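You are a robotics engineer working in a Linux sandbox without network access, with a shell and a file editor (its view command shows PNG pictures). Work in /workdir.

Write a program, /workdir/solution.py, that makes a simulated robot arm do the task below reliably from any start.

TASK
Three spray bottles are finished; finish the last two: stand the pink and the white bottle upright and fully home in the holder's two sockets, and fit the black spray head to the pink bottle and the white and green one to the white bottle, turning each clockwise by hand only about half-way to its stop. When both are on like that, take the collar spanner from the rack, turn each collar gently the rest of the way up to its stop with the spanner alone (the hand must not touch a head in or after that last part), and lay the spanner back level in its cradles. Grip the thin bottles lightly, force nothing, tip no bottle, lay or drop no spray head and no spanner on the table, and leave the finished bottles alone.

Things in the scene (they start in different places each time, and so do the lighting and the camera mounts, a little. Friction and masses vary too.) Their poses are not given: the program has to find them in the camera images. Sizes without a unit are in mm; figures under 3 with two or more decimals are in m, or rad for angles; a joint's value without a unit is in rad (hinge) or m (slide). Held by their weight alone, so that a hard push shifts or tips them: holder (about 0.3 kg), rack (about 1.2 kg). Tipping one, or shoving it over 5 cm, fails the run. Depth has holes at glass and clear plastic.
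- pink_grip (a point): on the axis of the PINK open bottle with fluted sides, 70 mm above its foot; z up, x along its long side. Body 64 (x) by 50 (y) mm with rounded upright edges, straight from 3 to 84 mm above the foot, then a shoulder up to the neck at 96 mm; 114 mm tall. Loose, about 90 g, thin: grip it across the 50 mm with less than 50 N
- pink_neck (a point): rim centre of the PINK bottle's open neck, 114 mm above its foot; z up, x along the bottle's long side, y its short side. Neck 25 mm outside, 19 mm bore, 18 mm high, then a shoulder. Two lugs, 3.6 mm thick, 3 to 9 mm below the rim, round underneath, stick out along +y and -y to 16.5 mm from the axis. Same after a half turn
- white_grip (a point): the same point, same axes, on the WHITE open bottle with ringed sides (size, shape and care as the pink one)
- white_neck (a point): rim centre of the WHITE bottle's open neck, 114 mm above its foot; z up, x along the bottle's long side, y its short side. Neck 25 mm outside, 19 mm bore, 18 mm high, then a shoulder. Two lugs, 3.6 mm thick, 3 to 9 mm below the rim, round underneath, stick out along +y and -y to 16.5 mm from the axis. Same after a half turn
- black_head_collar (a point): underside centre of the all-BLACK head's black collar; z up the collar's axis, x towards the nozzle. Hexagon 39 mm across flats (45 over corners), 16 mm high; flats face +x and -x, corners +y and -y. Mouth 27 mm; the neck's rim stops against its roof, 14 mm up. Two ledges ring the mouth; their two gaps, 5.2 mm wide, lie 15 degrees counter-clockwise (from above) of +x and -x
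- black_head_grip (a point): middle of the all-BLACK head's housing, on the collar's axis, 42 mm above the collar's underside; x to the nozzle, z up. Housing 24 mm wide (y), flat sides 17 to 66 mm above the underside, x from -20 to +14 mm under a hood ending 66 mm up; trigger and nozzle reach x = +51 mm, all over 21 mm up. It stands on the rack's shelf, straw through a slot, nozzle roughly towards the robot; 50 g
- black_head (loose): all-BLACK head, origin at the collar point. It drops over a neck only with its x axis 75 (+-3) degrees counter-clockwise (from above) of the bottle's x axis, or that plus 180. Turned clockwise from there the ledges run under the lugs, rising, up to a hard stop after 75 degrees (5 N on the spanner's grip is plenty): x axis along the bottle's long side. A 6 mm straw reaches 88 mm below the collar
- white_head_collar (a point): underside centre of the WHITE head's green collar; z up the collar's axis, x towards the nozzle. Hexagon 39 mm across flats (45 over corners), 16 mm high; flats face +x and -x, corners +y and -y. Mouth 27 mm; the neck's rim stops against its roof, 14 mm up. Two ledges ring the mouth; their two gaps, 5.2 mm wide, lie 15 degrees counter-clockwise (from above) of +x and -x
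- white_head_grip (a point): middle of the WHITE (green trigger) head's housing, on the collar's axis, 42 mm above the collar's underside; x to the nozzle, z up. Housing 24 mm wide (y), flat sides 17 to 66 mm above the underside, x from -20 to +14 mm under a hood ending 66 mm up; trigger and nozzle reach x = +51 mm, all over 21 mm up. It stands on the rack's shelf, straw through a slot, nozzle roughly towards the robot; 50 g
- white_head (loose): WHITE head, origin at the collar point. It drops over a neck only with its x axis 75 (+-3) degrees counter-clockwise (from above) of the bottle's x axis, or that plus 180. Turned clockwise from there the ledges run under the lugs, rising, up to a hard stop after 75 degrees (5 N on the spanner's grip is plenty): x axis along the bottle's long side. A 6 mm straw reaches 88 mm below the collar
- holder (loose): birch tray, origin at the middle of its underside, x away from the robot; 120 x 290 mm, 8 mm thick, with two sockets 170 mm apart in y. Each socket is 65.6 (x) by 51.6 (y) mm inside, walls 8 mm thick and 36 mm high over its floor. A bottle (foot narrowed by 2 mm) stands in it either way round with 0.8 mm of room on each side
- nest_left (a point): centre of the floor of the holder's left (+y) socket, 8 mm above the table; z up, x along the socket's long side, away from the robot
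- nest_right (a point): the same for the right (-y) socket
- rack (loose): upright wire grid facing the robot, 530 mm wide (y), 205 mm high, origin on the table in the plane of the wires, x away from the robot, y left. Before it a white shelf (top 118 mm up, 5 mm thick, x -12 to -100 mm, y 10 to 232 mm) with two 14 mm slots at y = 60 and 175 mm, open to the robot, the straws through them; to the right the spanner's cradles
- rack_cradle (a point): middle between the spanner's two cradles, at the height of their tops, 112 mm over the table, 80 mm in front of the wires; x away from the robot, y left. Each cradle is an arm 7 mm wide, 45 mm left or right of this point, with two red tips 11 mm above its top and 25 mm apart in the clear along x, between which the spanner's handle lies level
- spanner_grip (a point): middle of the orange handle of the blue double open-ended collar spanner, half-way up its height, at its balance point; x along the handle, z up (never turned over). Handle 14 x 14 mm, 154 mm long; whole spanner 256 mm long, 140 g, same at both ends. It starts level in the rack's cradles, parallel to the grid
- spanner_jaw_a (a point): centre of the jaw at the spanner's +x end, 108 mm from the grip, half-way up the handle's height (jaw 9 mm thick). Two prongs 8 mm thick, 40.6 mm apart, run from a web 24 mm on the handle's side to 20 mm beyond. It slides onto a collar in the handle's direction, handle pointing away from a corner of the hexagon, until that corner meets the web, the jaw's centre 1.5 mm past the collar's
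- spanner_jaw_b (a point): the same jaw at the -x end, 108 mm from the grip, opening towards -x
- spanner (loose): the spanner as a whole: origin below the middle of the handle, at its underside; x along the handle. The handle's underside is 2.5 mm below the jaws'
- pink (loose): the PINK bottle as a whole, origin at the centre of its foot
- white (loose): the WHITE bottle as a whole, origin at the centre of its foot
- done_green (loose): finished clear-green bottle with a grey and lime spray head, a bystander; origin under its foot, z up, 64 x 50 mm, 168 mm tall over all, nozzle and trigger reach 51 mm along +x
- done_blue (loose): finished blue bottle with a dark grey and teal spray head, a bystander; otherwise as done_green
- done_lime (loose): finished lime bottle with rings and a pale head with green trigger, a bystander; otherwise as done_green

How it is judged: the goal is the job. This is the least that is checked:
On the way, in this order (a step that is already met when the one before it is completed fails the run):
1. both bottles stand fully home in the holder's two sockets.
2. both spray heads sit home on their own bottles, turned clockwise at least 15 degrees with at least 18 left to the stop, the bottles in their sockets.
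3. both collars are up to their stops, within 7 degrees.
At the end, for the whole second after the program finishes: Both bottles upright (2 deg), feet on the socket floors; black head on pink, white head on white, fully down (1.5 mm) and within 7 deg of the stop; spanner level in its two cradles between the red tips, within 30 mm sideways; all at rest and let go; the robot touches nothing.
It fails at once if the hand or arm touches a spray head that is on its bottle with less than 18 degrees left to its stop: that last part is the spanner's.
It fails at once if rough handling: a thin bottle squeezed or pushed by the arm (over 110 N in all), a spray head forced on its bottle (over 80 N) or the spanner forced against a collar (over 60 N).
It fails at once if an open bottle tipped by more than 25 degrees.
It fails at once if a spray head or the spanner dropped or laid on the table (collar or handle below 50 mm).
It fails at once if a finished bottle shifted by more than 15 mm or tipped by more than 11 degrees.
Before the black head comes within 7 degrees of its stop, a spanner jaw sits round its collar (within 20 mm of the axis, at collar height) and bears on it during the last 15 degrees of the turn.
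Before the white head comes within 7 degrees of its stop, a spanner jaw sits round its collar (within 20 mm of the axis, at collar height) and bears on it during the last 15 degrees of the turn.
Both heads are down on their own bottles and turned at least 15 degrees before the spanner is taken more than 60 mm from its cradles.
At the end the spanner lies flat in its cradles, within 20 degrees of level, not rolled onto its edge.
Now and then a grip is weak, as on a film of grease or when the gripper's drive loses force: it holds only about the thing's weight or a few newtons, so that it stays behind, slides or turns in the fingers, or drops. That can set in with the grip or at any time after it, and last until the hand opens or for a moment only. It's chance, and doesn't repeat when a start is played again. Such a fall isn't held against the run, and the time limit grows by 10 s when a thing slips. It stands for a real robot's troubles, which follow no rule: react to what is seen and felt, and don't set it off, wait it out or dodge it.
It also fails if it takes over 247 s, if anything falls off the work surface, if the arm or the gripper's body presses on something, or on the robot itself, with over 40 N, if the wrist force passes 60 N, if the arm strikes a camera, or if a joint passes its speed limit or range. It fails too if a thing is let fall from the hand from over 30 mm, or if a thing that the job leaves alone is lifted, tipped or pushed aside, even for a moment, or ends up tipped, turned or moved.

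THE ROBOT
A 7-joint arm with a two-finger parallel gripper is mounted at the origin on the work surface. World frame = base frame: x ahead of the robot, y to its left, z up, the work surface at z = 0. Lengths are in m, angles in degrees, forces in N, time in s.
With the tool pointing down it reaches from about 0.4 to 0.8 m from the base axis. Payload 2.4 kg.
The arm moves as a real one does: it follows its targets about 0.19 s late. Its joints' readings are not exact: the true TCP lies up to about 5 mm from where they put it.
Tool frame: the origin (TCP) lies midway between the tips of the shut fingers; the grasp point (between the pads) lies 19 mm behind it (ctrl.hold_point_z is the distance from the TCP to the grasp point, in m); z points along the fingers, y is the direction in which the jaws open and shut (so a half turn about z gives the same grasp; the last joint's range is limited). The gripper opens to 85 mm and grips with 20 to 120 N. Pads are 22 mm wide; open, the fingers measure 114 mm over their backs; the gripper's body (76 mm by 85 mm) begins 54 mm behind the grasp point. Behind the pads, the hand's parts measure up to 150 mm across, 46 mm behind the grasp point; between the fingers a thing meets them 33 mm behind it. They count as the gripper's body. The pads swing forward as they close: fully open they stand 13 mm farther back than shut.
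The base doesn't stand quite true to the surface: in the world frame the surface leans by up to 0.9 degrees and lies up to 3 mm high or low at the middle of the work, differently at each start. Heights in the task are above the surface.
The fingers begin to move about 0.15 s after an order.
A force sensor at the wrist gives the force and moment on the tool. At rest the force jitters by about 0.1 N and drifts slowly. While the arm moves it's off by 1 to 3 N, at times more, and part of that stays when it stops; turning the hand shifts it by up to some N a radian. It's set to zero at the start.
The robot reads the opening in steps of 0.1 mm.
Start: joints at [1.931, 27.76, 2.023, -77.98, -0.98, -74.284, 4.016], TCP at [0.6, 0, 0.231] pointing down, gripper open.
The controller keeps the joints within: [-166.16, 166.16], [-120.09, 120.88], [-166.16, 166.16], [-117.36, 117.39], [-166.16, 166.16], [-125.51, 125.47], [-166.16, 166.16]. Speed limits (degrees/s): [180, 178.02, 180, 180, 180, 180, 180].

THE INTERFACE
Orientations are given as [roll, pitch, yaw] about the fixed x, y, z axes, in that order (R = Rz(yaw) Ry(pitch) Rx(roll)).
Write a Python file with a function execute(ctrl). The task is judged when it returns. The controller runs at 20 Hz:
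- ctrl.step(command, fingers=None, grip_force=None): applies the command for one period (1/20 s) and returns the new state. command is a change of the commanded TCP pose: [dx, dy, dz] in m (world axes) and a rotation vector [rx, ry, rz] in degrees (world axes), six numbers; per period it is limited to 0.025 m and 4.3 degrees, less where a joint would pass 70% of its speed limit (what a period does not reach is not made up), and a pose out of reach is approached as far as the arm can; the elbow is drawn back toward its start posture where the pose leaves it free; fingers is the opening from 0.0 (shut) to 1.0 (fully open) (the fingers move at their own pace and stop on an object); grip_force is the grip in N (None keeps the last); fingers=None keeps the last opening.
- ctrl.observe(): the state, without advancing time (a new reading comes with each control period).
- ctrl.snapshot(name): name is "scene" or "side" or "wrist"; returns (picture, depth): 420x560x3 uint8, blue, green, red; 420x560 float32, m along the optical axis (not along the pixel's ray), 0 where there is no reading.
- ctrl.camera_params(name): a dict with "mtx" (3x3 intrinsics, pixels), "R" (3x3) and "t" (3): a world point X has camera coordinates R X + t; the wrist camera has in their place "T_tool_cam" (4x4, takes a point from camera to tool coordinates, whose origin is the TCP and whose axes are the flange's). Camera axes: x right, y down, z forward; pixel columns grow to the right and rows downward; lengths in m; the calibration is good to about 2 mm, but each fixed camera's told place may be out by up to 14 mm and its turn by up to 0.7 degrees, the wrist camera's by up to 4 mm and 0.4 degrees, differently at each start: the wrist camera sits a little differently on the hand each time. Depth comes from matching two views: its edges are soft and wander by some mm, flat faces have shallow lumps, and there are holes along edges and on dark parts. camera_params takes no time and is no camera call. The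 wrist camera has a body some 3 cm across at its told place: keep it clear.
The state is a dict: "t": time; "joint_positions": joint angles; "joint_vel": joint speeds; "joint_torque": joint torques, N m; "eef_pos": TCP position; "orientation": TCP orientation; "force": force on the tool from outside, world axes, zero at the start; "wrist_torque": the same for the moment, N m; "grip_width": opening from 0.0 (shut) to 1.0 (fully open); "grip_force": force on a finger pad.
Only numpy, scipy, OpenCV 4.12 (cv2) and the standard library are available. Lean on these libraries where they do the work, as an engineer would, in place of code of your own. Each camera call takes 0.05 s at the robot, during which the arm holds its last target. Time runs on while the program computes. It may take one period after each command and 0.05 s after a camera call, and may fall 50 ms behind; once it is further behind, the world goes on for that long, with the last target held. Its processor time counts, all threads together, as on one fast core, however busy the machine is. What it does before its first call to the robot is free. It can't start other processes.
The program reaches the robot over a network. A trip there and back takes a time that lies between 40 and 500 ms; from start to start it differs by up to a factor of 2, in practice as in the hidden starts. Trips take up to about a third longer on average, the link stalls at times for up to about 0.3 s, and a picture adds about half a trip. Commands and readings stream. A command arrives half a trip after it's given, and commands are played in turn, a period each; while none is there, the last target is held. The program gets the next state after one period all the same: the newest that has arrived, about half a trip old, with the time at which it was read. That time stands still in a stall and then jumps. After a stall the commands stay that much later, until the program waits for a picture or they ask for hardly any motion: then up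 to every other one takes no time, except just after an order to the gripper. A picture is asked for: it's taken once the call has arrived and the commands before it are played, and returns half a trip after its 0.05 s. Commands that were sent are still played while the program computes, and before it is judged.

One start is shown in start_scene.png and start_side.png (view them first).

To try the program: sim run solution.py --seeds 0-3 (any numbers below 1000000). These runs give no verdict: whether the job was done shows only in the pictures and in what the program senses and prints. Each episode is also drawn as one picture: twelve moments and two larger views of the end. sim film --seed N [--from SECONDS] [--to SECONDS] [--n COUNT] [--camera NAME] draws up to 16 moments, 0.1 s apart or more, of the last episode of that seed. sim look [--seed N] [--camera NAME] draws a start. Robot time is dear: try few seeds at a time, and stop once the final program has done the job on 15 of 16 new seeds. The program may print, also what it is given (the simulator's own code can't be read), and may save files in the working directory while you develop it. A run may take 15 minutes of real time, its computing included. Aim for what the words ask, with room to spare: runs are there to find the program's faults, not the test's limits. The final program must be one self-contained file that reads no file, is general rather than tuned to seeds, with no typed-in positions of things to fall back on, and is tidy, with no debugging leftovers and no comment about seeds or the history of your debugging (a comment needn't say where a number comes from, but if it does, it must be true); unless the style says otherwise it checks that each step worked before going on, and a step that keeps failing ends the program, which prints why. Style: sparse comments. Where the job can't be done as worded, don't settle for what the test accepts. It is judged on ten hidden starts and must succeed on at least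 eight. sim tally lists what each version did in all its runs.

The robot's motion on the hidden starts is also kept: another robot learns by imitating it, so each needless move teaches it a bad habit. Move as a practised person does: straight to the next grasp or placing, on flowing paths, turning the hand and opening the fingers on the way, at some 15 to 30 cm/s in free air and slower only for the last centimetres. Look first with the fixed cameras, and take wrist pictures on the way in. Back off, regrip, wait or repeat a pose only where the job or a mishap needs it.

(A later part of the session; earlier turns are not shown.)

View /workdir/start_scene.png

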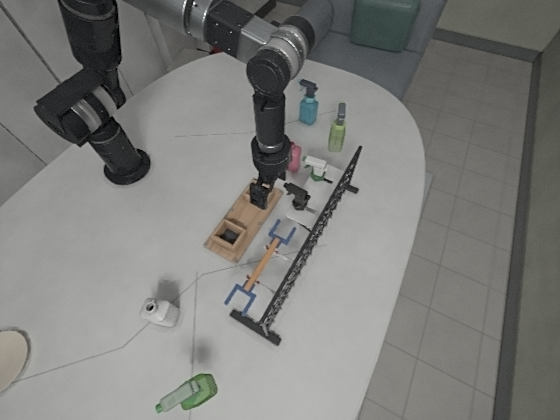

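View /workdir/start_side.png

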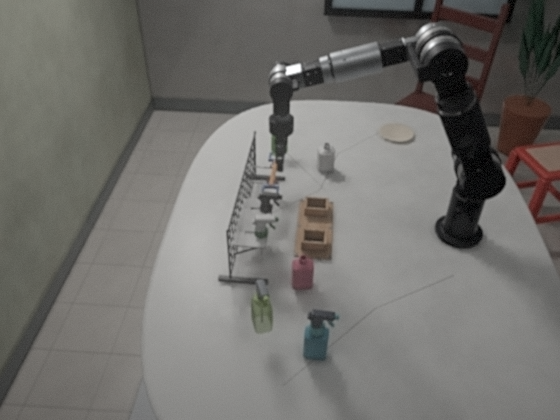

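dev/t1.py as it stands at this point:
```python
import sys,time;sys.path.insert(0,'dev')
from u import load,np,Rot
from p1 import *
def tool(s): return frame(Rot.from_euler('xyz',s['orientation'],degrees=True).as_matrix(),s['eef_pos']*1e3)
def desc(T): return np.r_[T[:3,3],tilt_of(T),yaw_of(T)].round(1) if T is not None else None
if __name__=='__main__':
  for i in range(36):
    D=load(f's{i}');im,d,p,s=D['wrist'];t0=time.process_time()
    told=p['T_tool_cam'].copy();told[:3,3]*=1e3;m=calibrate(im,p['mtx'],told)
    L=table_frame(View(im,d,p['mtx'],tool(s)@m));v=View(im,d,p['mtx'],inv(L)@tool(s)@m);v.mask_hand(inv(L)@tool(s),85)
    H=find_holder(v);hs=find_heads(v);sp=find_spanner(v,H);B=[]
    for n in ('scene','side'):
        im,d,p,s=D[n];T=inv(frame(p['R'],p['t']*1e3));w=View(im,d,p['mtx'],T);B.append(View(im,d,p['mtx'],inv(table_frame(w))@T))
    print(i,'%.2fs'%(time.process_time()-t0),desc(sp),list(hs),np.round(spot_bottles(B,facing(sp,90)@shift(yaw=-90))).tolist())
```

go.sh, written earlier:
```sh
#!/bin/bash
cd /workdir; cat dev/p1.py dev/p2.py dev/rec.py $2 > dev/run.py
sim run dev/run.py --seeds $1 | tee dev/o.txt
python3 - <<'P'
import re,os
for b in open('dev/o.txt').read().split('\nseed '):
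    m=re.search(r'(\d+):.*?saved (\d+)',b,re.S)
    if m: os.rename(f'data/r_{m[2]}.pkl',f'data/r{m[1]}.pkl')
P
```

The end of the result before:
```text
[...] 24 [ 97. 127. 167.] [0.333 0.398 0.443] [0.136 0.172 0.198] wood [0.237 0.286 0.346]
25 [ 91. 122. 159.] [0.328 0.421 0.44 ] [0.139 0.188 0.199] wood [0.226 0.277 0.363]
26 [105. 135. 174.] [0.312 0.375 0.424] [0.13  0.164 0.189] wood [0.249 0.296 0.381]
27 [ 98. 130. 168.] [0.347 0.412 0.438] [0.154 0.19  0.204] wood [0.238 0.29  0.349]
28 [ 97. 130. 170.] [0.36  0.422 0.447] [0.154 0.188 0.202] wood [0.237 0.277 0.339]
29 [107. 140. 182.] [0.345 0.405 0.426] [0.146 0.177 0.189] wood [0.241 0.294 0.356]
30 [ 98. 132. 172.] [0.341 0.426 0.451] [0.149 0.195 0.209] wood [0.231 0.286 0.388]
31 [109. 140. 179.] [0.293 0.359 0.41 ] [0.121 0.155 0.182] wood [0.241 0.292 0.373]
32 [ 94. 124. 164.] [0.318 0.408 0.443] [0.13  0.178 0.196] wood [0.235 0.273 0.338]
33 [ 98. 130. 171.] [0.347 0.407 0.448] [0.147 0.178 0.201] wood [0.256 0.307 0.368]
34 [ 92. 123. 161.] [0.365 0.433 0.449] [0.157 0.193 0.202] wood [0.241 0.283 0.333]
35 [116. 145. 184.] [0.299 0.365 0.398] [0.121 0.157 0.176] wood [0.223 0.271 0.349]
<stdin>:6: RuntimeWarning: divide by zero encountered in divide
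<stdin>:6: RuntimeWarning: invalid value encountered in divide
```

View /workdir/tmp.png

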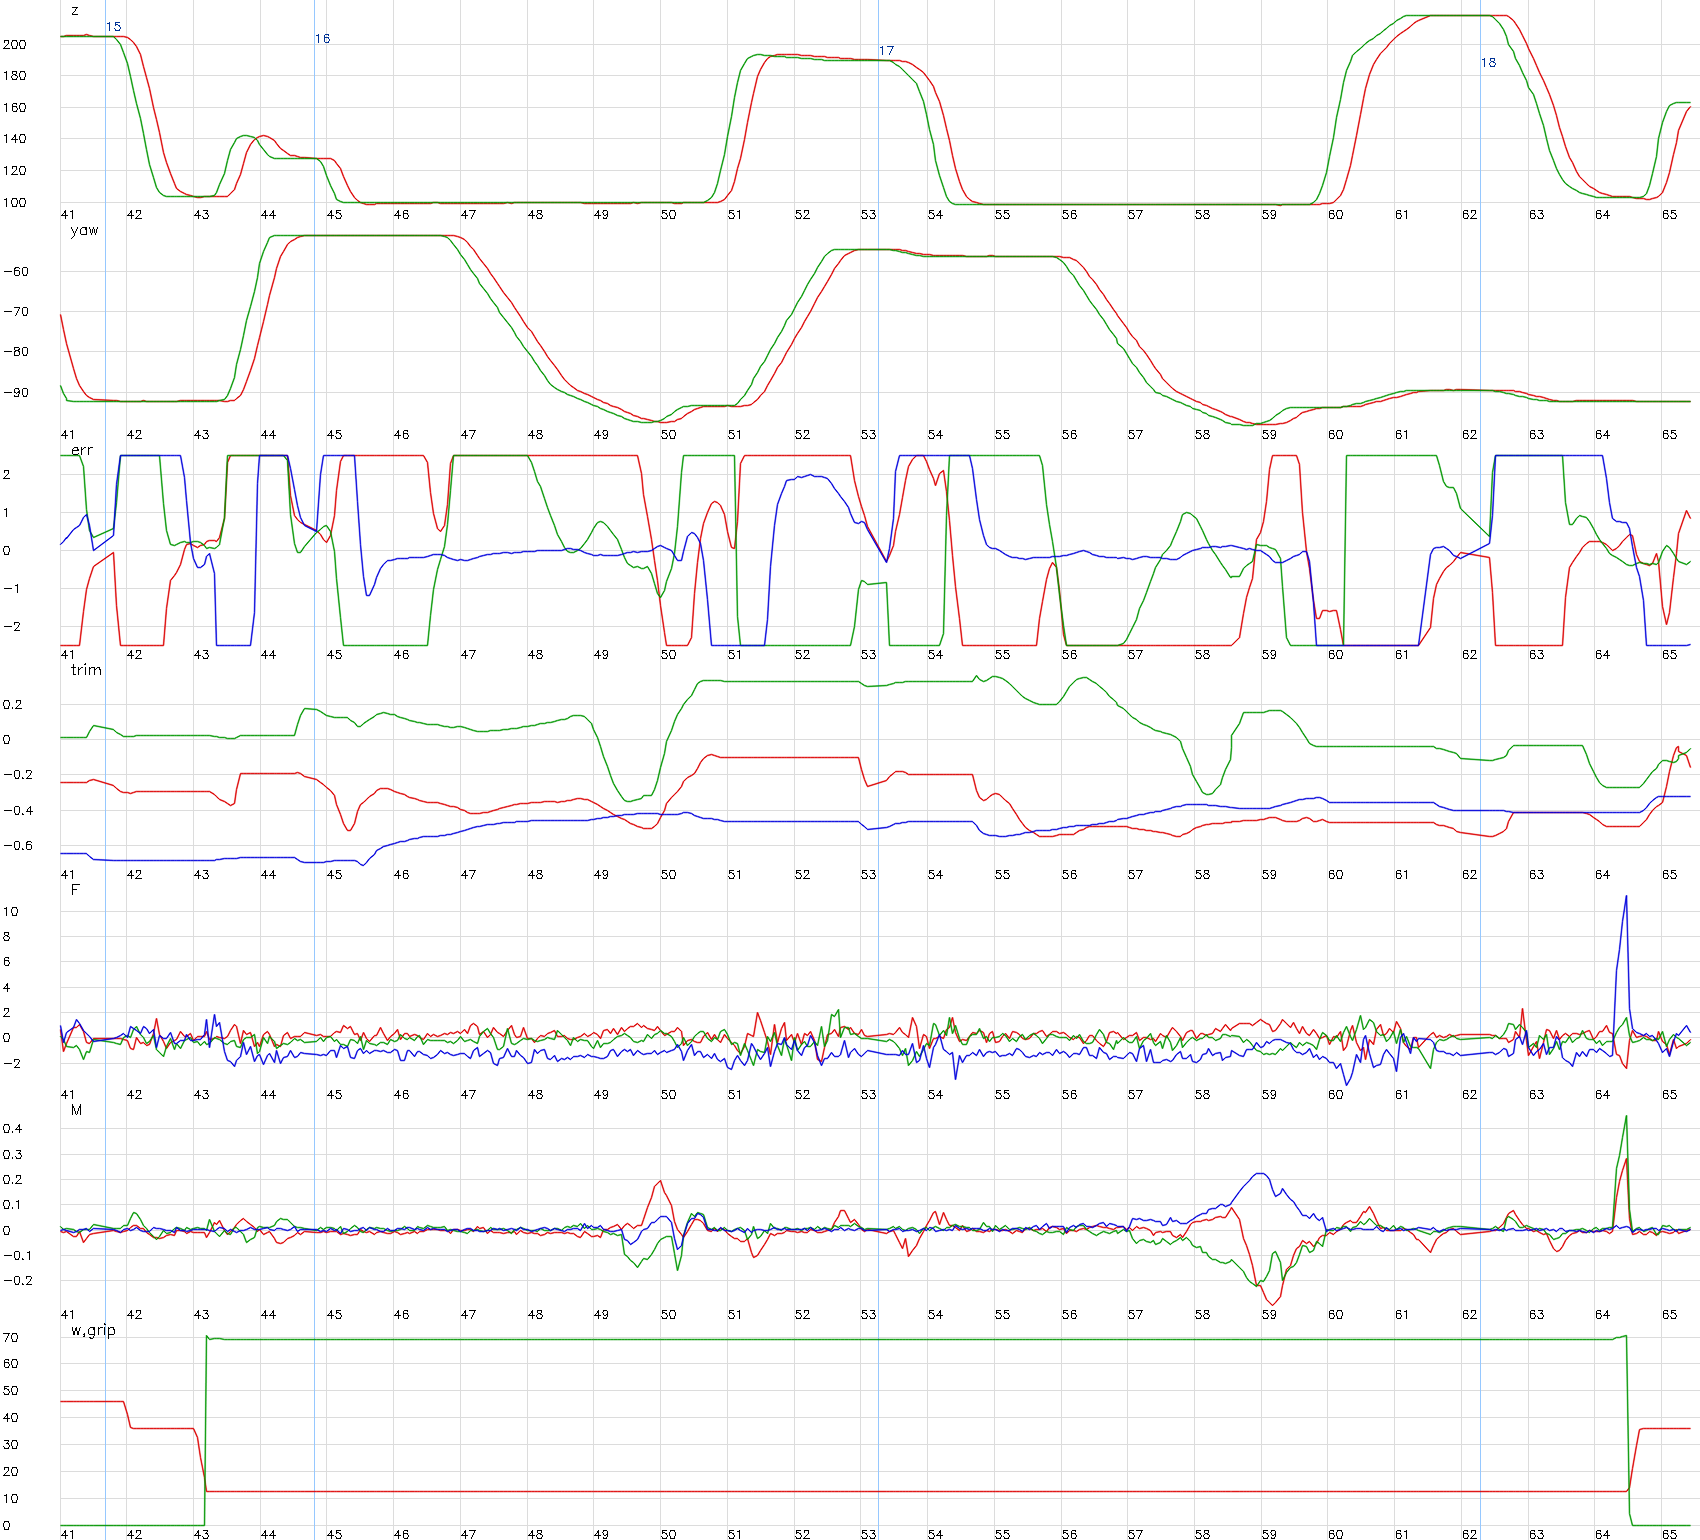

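```bash
cd /workdir; sed -i 's/(red - blue > 0.4 \* red + 5) \& (green - blue > 0.12 \* red + 5)/(red - blue > 0.24 * red + 8) \& (green - blue > 0.08 * red + 4)/' dev/p1.py; OMP_NUM_THREADS=1 python3 dev/t1.py; 
cat > dev/sum.py <<'E'
import re
for b in ('\n'+open('/workdir/dev/o.txt').read()).split('\nseed ')[1:]:
    L=b.split('\n')
    if 'drawn' in L[0]: continue
    print('seed',L[0],L[1].split(':',2)[-1] if len(L)>1 else '')
    for l in L[2:]:
        v=re.search(r'in hand \[(.*?)\]',l)
        big=v and max(abs(float(x)) for x in v[1].split())>1.8
        if big or re.search('Mishap|Stopped|False|Error|File|end |Trace',l) or (' head ' in l and 'left' in l and float(l.split()[-1])<15): print(l)
E
dev/go.sh 4-9 >/dev/null; python3 dev/sum.py
```

```text
0 0.10s [ 654.1 -113.7  119.3    0.1   91.7] ['white'] [[498.0, -322.0], [457.0, 293.0]]
1 0.09s [ 639.  -141.9  118.8    0.2   89.5] ['white'] [[540.0, -291.0], [522.0, 287.0], [647.0, -433.0]]
2 0.09s [ 643.1 -118.   119.2    0.1   87.3] ['white'] [[481.0, -261.0], [497.0, 320.0], [643.0, -399.0]]
3 0.09s [ 634.5 -136.4  119.     0.1   87.8] ['pink'] [[534.0, -302.0], [470.0, 339.0], [659.0, -417.0]]
4 0.09s [ 645.1 -137.5  119.1    0.2   88.8] ['white'] [[505.0, 336.0], [491.0, -311.0]]
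5 0.09s [ 633.8 -139.7  118.9    0.1   86.8] ['pink'] [[516.0, -280.0], [510.0, 288.0], [626.0, -452.0]]
6 0.09s [ 646.6 -130.2  118.7    0.    89.4] ['white'] [[523.0, -303.0], [517.0, 285.0], [629.0, -401.0]]
7 0.09s [ 650.3 -114.1  119.1    0.3   93.3] ['pink'] [[447.0, -304.0], [480.0, 299.0]]
8 0.09s [ 647.3 -141.5  119.1    0.1   90.3] ['white'] [[453.0, -347.0], [535.0, 270.0]]
9 0.09s [ 652.7 -113.2  118.7    0.2   93.3] ['pink'] [[531.0, -266.0], [480.0, 331.0]]
10 0.10s [ 648.  -159.4  119.     0.4   93.4] ['pink', 'white'] [[497.0, -317.0], [486.0, 339.0], [630.0, -427.0]]
11 0.09s [ 636.9 -107.3  118.8    0.1   88.4] ['white'] [[529.0, 277.0], [483.0, -308.0], [611.0, -404.0]]
12 0.09s [ 638.1 -146.3  119.     0.4   87.6] ['white'] [[515.0, 334.0], [461.0, -273.0], [662.0, -447.0]]
13 0.09s [ 633.1 -110.1  118.8    0.2   87.7] ['white'] [[476.0, 319.0], [513.0, -268.0]]
14 0.09s [ 648.3 -134.5  118.8    0.    91.2] ['white'] [[516.0, -350.0], [497.0, 332.0], [613.0, -397.0]]
15 0.09s [ 643.3 -159.6  118.7    0.4   90.4] ['white'] [[514.0, -287.0], [489.0, 338.0], [613.0, -457.0]]
16 0.09s [ 653.2 -171.9  118.5    0.3   92. ] ['white', 'pink'] [[469.0, -319.0], [540.0, 292.0]]
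17 0.09s [ 644.5 -144.   118.7    0.1   90.3] ['white'] [[542.0, -285.0], [468.0, 308.0]]
18 0.09s [ 653.5 -131.8  118.7    0.1   91.1] ['pink'] [[542.0, -337.0], [485.0, 326.0]]
19 0.09s [ 643.6 -124.1  118.7    0.1   91.5] ['white'] [[524.0, -303.0], [482.0, 285.0]]
20 0.09s [ 653.6 -171.1  118.5    0.1   92. ] ['pink', 'white'] [[521.0, -308.0], [508.0, 306.0], [623.0, -424.0]]
21 0.09s [ 639.7 -107.6  118.9    0.2   87.9] ['white'] [[465.0, -319.0], [492.0, 309.0]]
22 0.09s [ 649.8 -114.5  118.9    0.2   93.5] ['white'] [[501.0, -312.0], [483.0, 289.0], [600.0, -442.0]]
23 0.09s [ 643.4 -111.5  118.7    0.2   89.4] ['white'] [[535.0, -350.0], [467.0, 320.0]]
24 0.10s [ 637.6 -131.1  118.8    0.2   87.5] ['white'] [[452.0, -294.0], [513.0, 299.0]]
25 0.10s [ 643.8 -155.3  118.7    0.1   92. ] ['white', 'pink'] [[486.0, -303.0], [492.0, 280.0]]
26 0.09s [ 645.2 -127.4  118.4    0.1   89.6] ['white'] [[544.0, -335.0], [485.0, 340.0]]
27 0.10s [ 648.1 -118.9  118.7    0.1   88.7] ['white'] [[507.0, 334.0], [522.0, -297.0], [642.0, -424.0]]
28 0.10s [ 644.7 -150.9  118.6    0.4   91.9] ['pink'] [[451.0, -278.0], [466.0, 308.0], [633.0, -380.0]]
29 0.10s [ 641.4 -165.7  118.8    0.1   90.5] ['white', 'pink'] [[534.0, 286.0], [525.0, -275.0], [643.0, -457.0]]
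30 0.10s [ 644.4 -109.5  118.7    0.2   89.2] ['pink'] [[498.0, -343.0], [482.0, 317.0]]
31 0.10s [ 641.5 -164.3  118.9    0.2   89.2] ['white', 'pink'] [[508.0, -277.0], [520.0, 296.0], [642.0, -422.0]]
32 0.10s [ 649.5 -112.9  118.6    0.1   90.8] ['pink'] [[501.0, 332.0], [521.0, -271.0], [629.0, -443.0]]
33 0.10s [ 649.  -150.7  119.1    0.6   90. ] ['white'] [[531.0, -319.0], [494.0, 272.0]]
34 0.09s [ 653.9 -126.9  119.     0.1   93.8] ['pink'] [[471.0, -291.0], [453.0, 309.0], [621.0, -419.0]]
35 0.10s [ 643.2 -169.5  118.4    0.    91.6] ['white', 'pink'] [[526.0, -344.0], [514.0, 270.0], [633.0, -460.0]]
seed 4: ran (72.87 s, 0.61 s of it while the program computed)  8.87, 'joint_speed': 0.49}
       6.5  in hand [ 0.46  0.03 -4.48  0.02 -0.33 -0.08] 0.99 [ 0.15 -0.17 -1.12] 41.19 49.17
    Mishap: the spray head was not held firmly
      67.9  head -1 [-0.4   1.96 -0.14 -0.15 -0.19 -0.31] 0.99 7517 left -0.31
      67.9  head 1 [ 0.45 -0.68  0.11 -0.21  0.15 -0.19] 0.97 4223 left -0.19
      71.4 end [ 1.24  0.92  0.4   0.34 -0.   -0.09] 0.97
seed 5: stopped at 10.20 s: the force at the wrist passed 60 N (10.2 s, 0.15 s of it while the program computed)  61.07, 'joint_speed': 0.31}
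       7.8  seated False [ 0.09 -0.01 35.41 -0.04  0.05  0.04] [-5.84  3.57 33.8   0.66  1.22 -0.06]
seed 6: ran (69.16 s, 0.57 s of it while the program computed)  8.12, 'joint_speed': 0.49}
      61.2  turned False 32.95 [  0.28   0.18  -0.07  -0.03  -0.03 -41.27] [ 0.8  -1.31  0.64 -0.25 -0.2   0.21]
      64.3  head -1 [ 1.36  0.23 -0.06 -0.2   0.09 -1.22] 0.98 8032 left -1.22
      64.3  head 1 [-0.07  0.17  0.12  0.1   0.07  0.4 ] 0.97 4669 left 0.4
      67.7 end [ 1.39  0.92 -0.27 -0.01  0.04 -0.11] 0.96
seed 7: stopped at 12.21 s: the force at the wrist passed 60 N (12.21 s, 0.16 s of it while the program computed)  60.89, 'joint_speed': 0.33}
       7.8  seated False [-0.04 -0.37 35.62 -0.06  0.3  -0.05] [-8.3   1.44 38.61 -0.35  1.79 -0.12]
       9.9  seated False [-0.09 -0.57 35.68 -0.03  0.31 -0.05] [-6.84  1.81 36.26 -0.15  1.51 -0.12]
seed 8: stopped at 5.08 s: the force at the wrist passed 60 N (5.08 s, 0.09 s of it while the program computed)  60.88, 'joint_speed': 0.15}
seed 9: ran (40.85 s, 0.14 s of it while the program computed)  25.49, 'joint_speed': 0.47}
    Mishap: the bottle was not held firmly
      20.0  in hand [ 0.07 -0.   -2.54  0.01  0.42 -0.  ] 0.98 [-4.75 -1.65 22.58] 44.19 49.28
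    Mishap: the bottle was not held firmly
    Stopped: a spray head was not found on the rack
```

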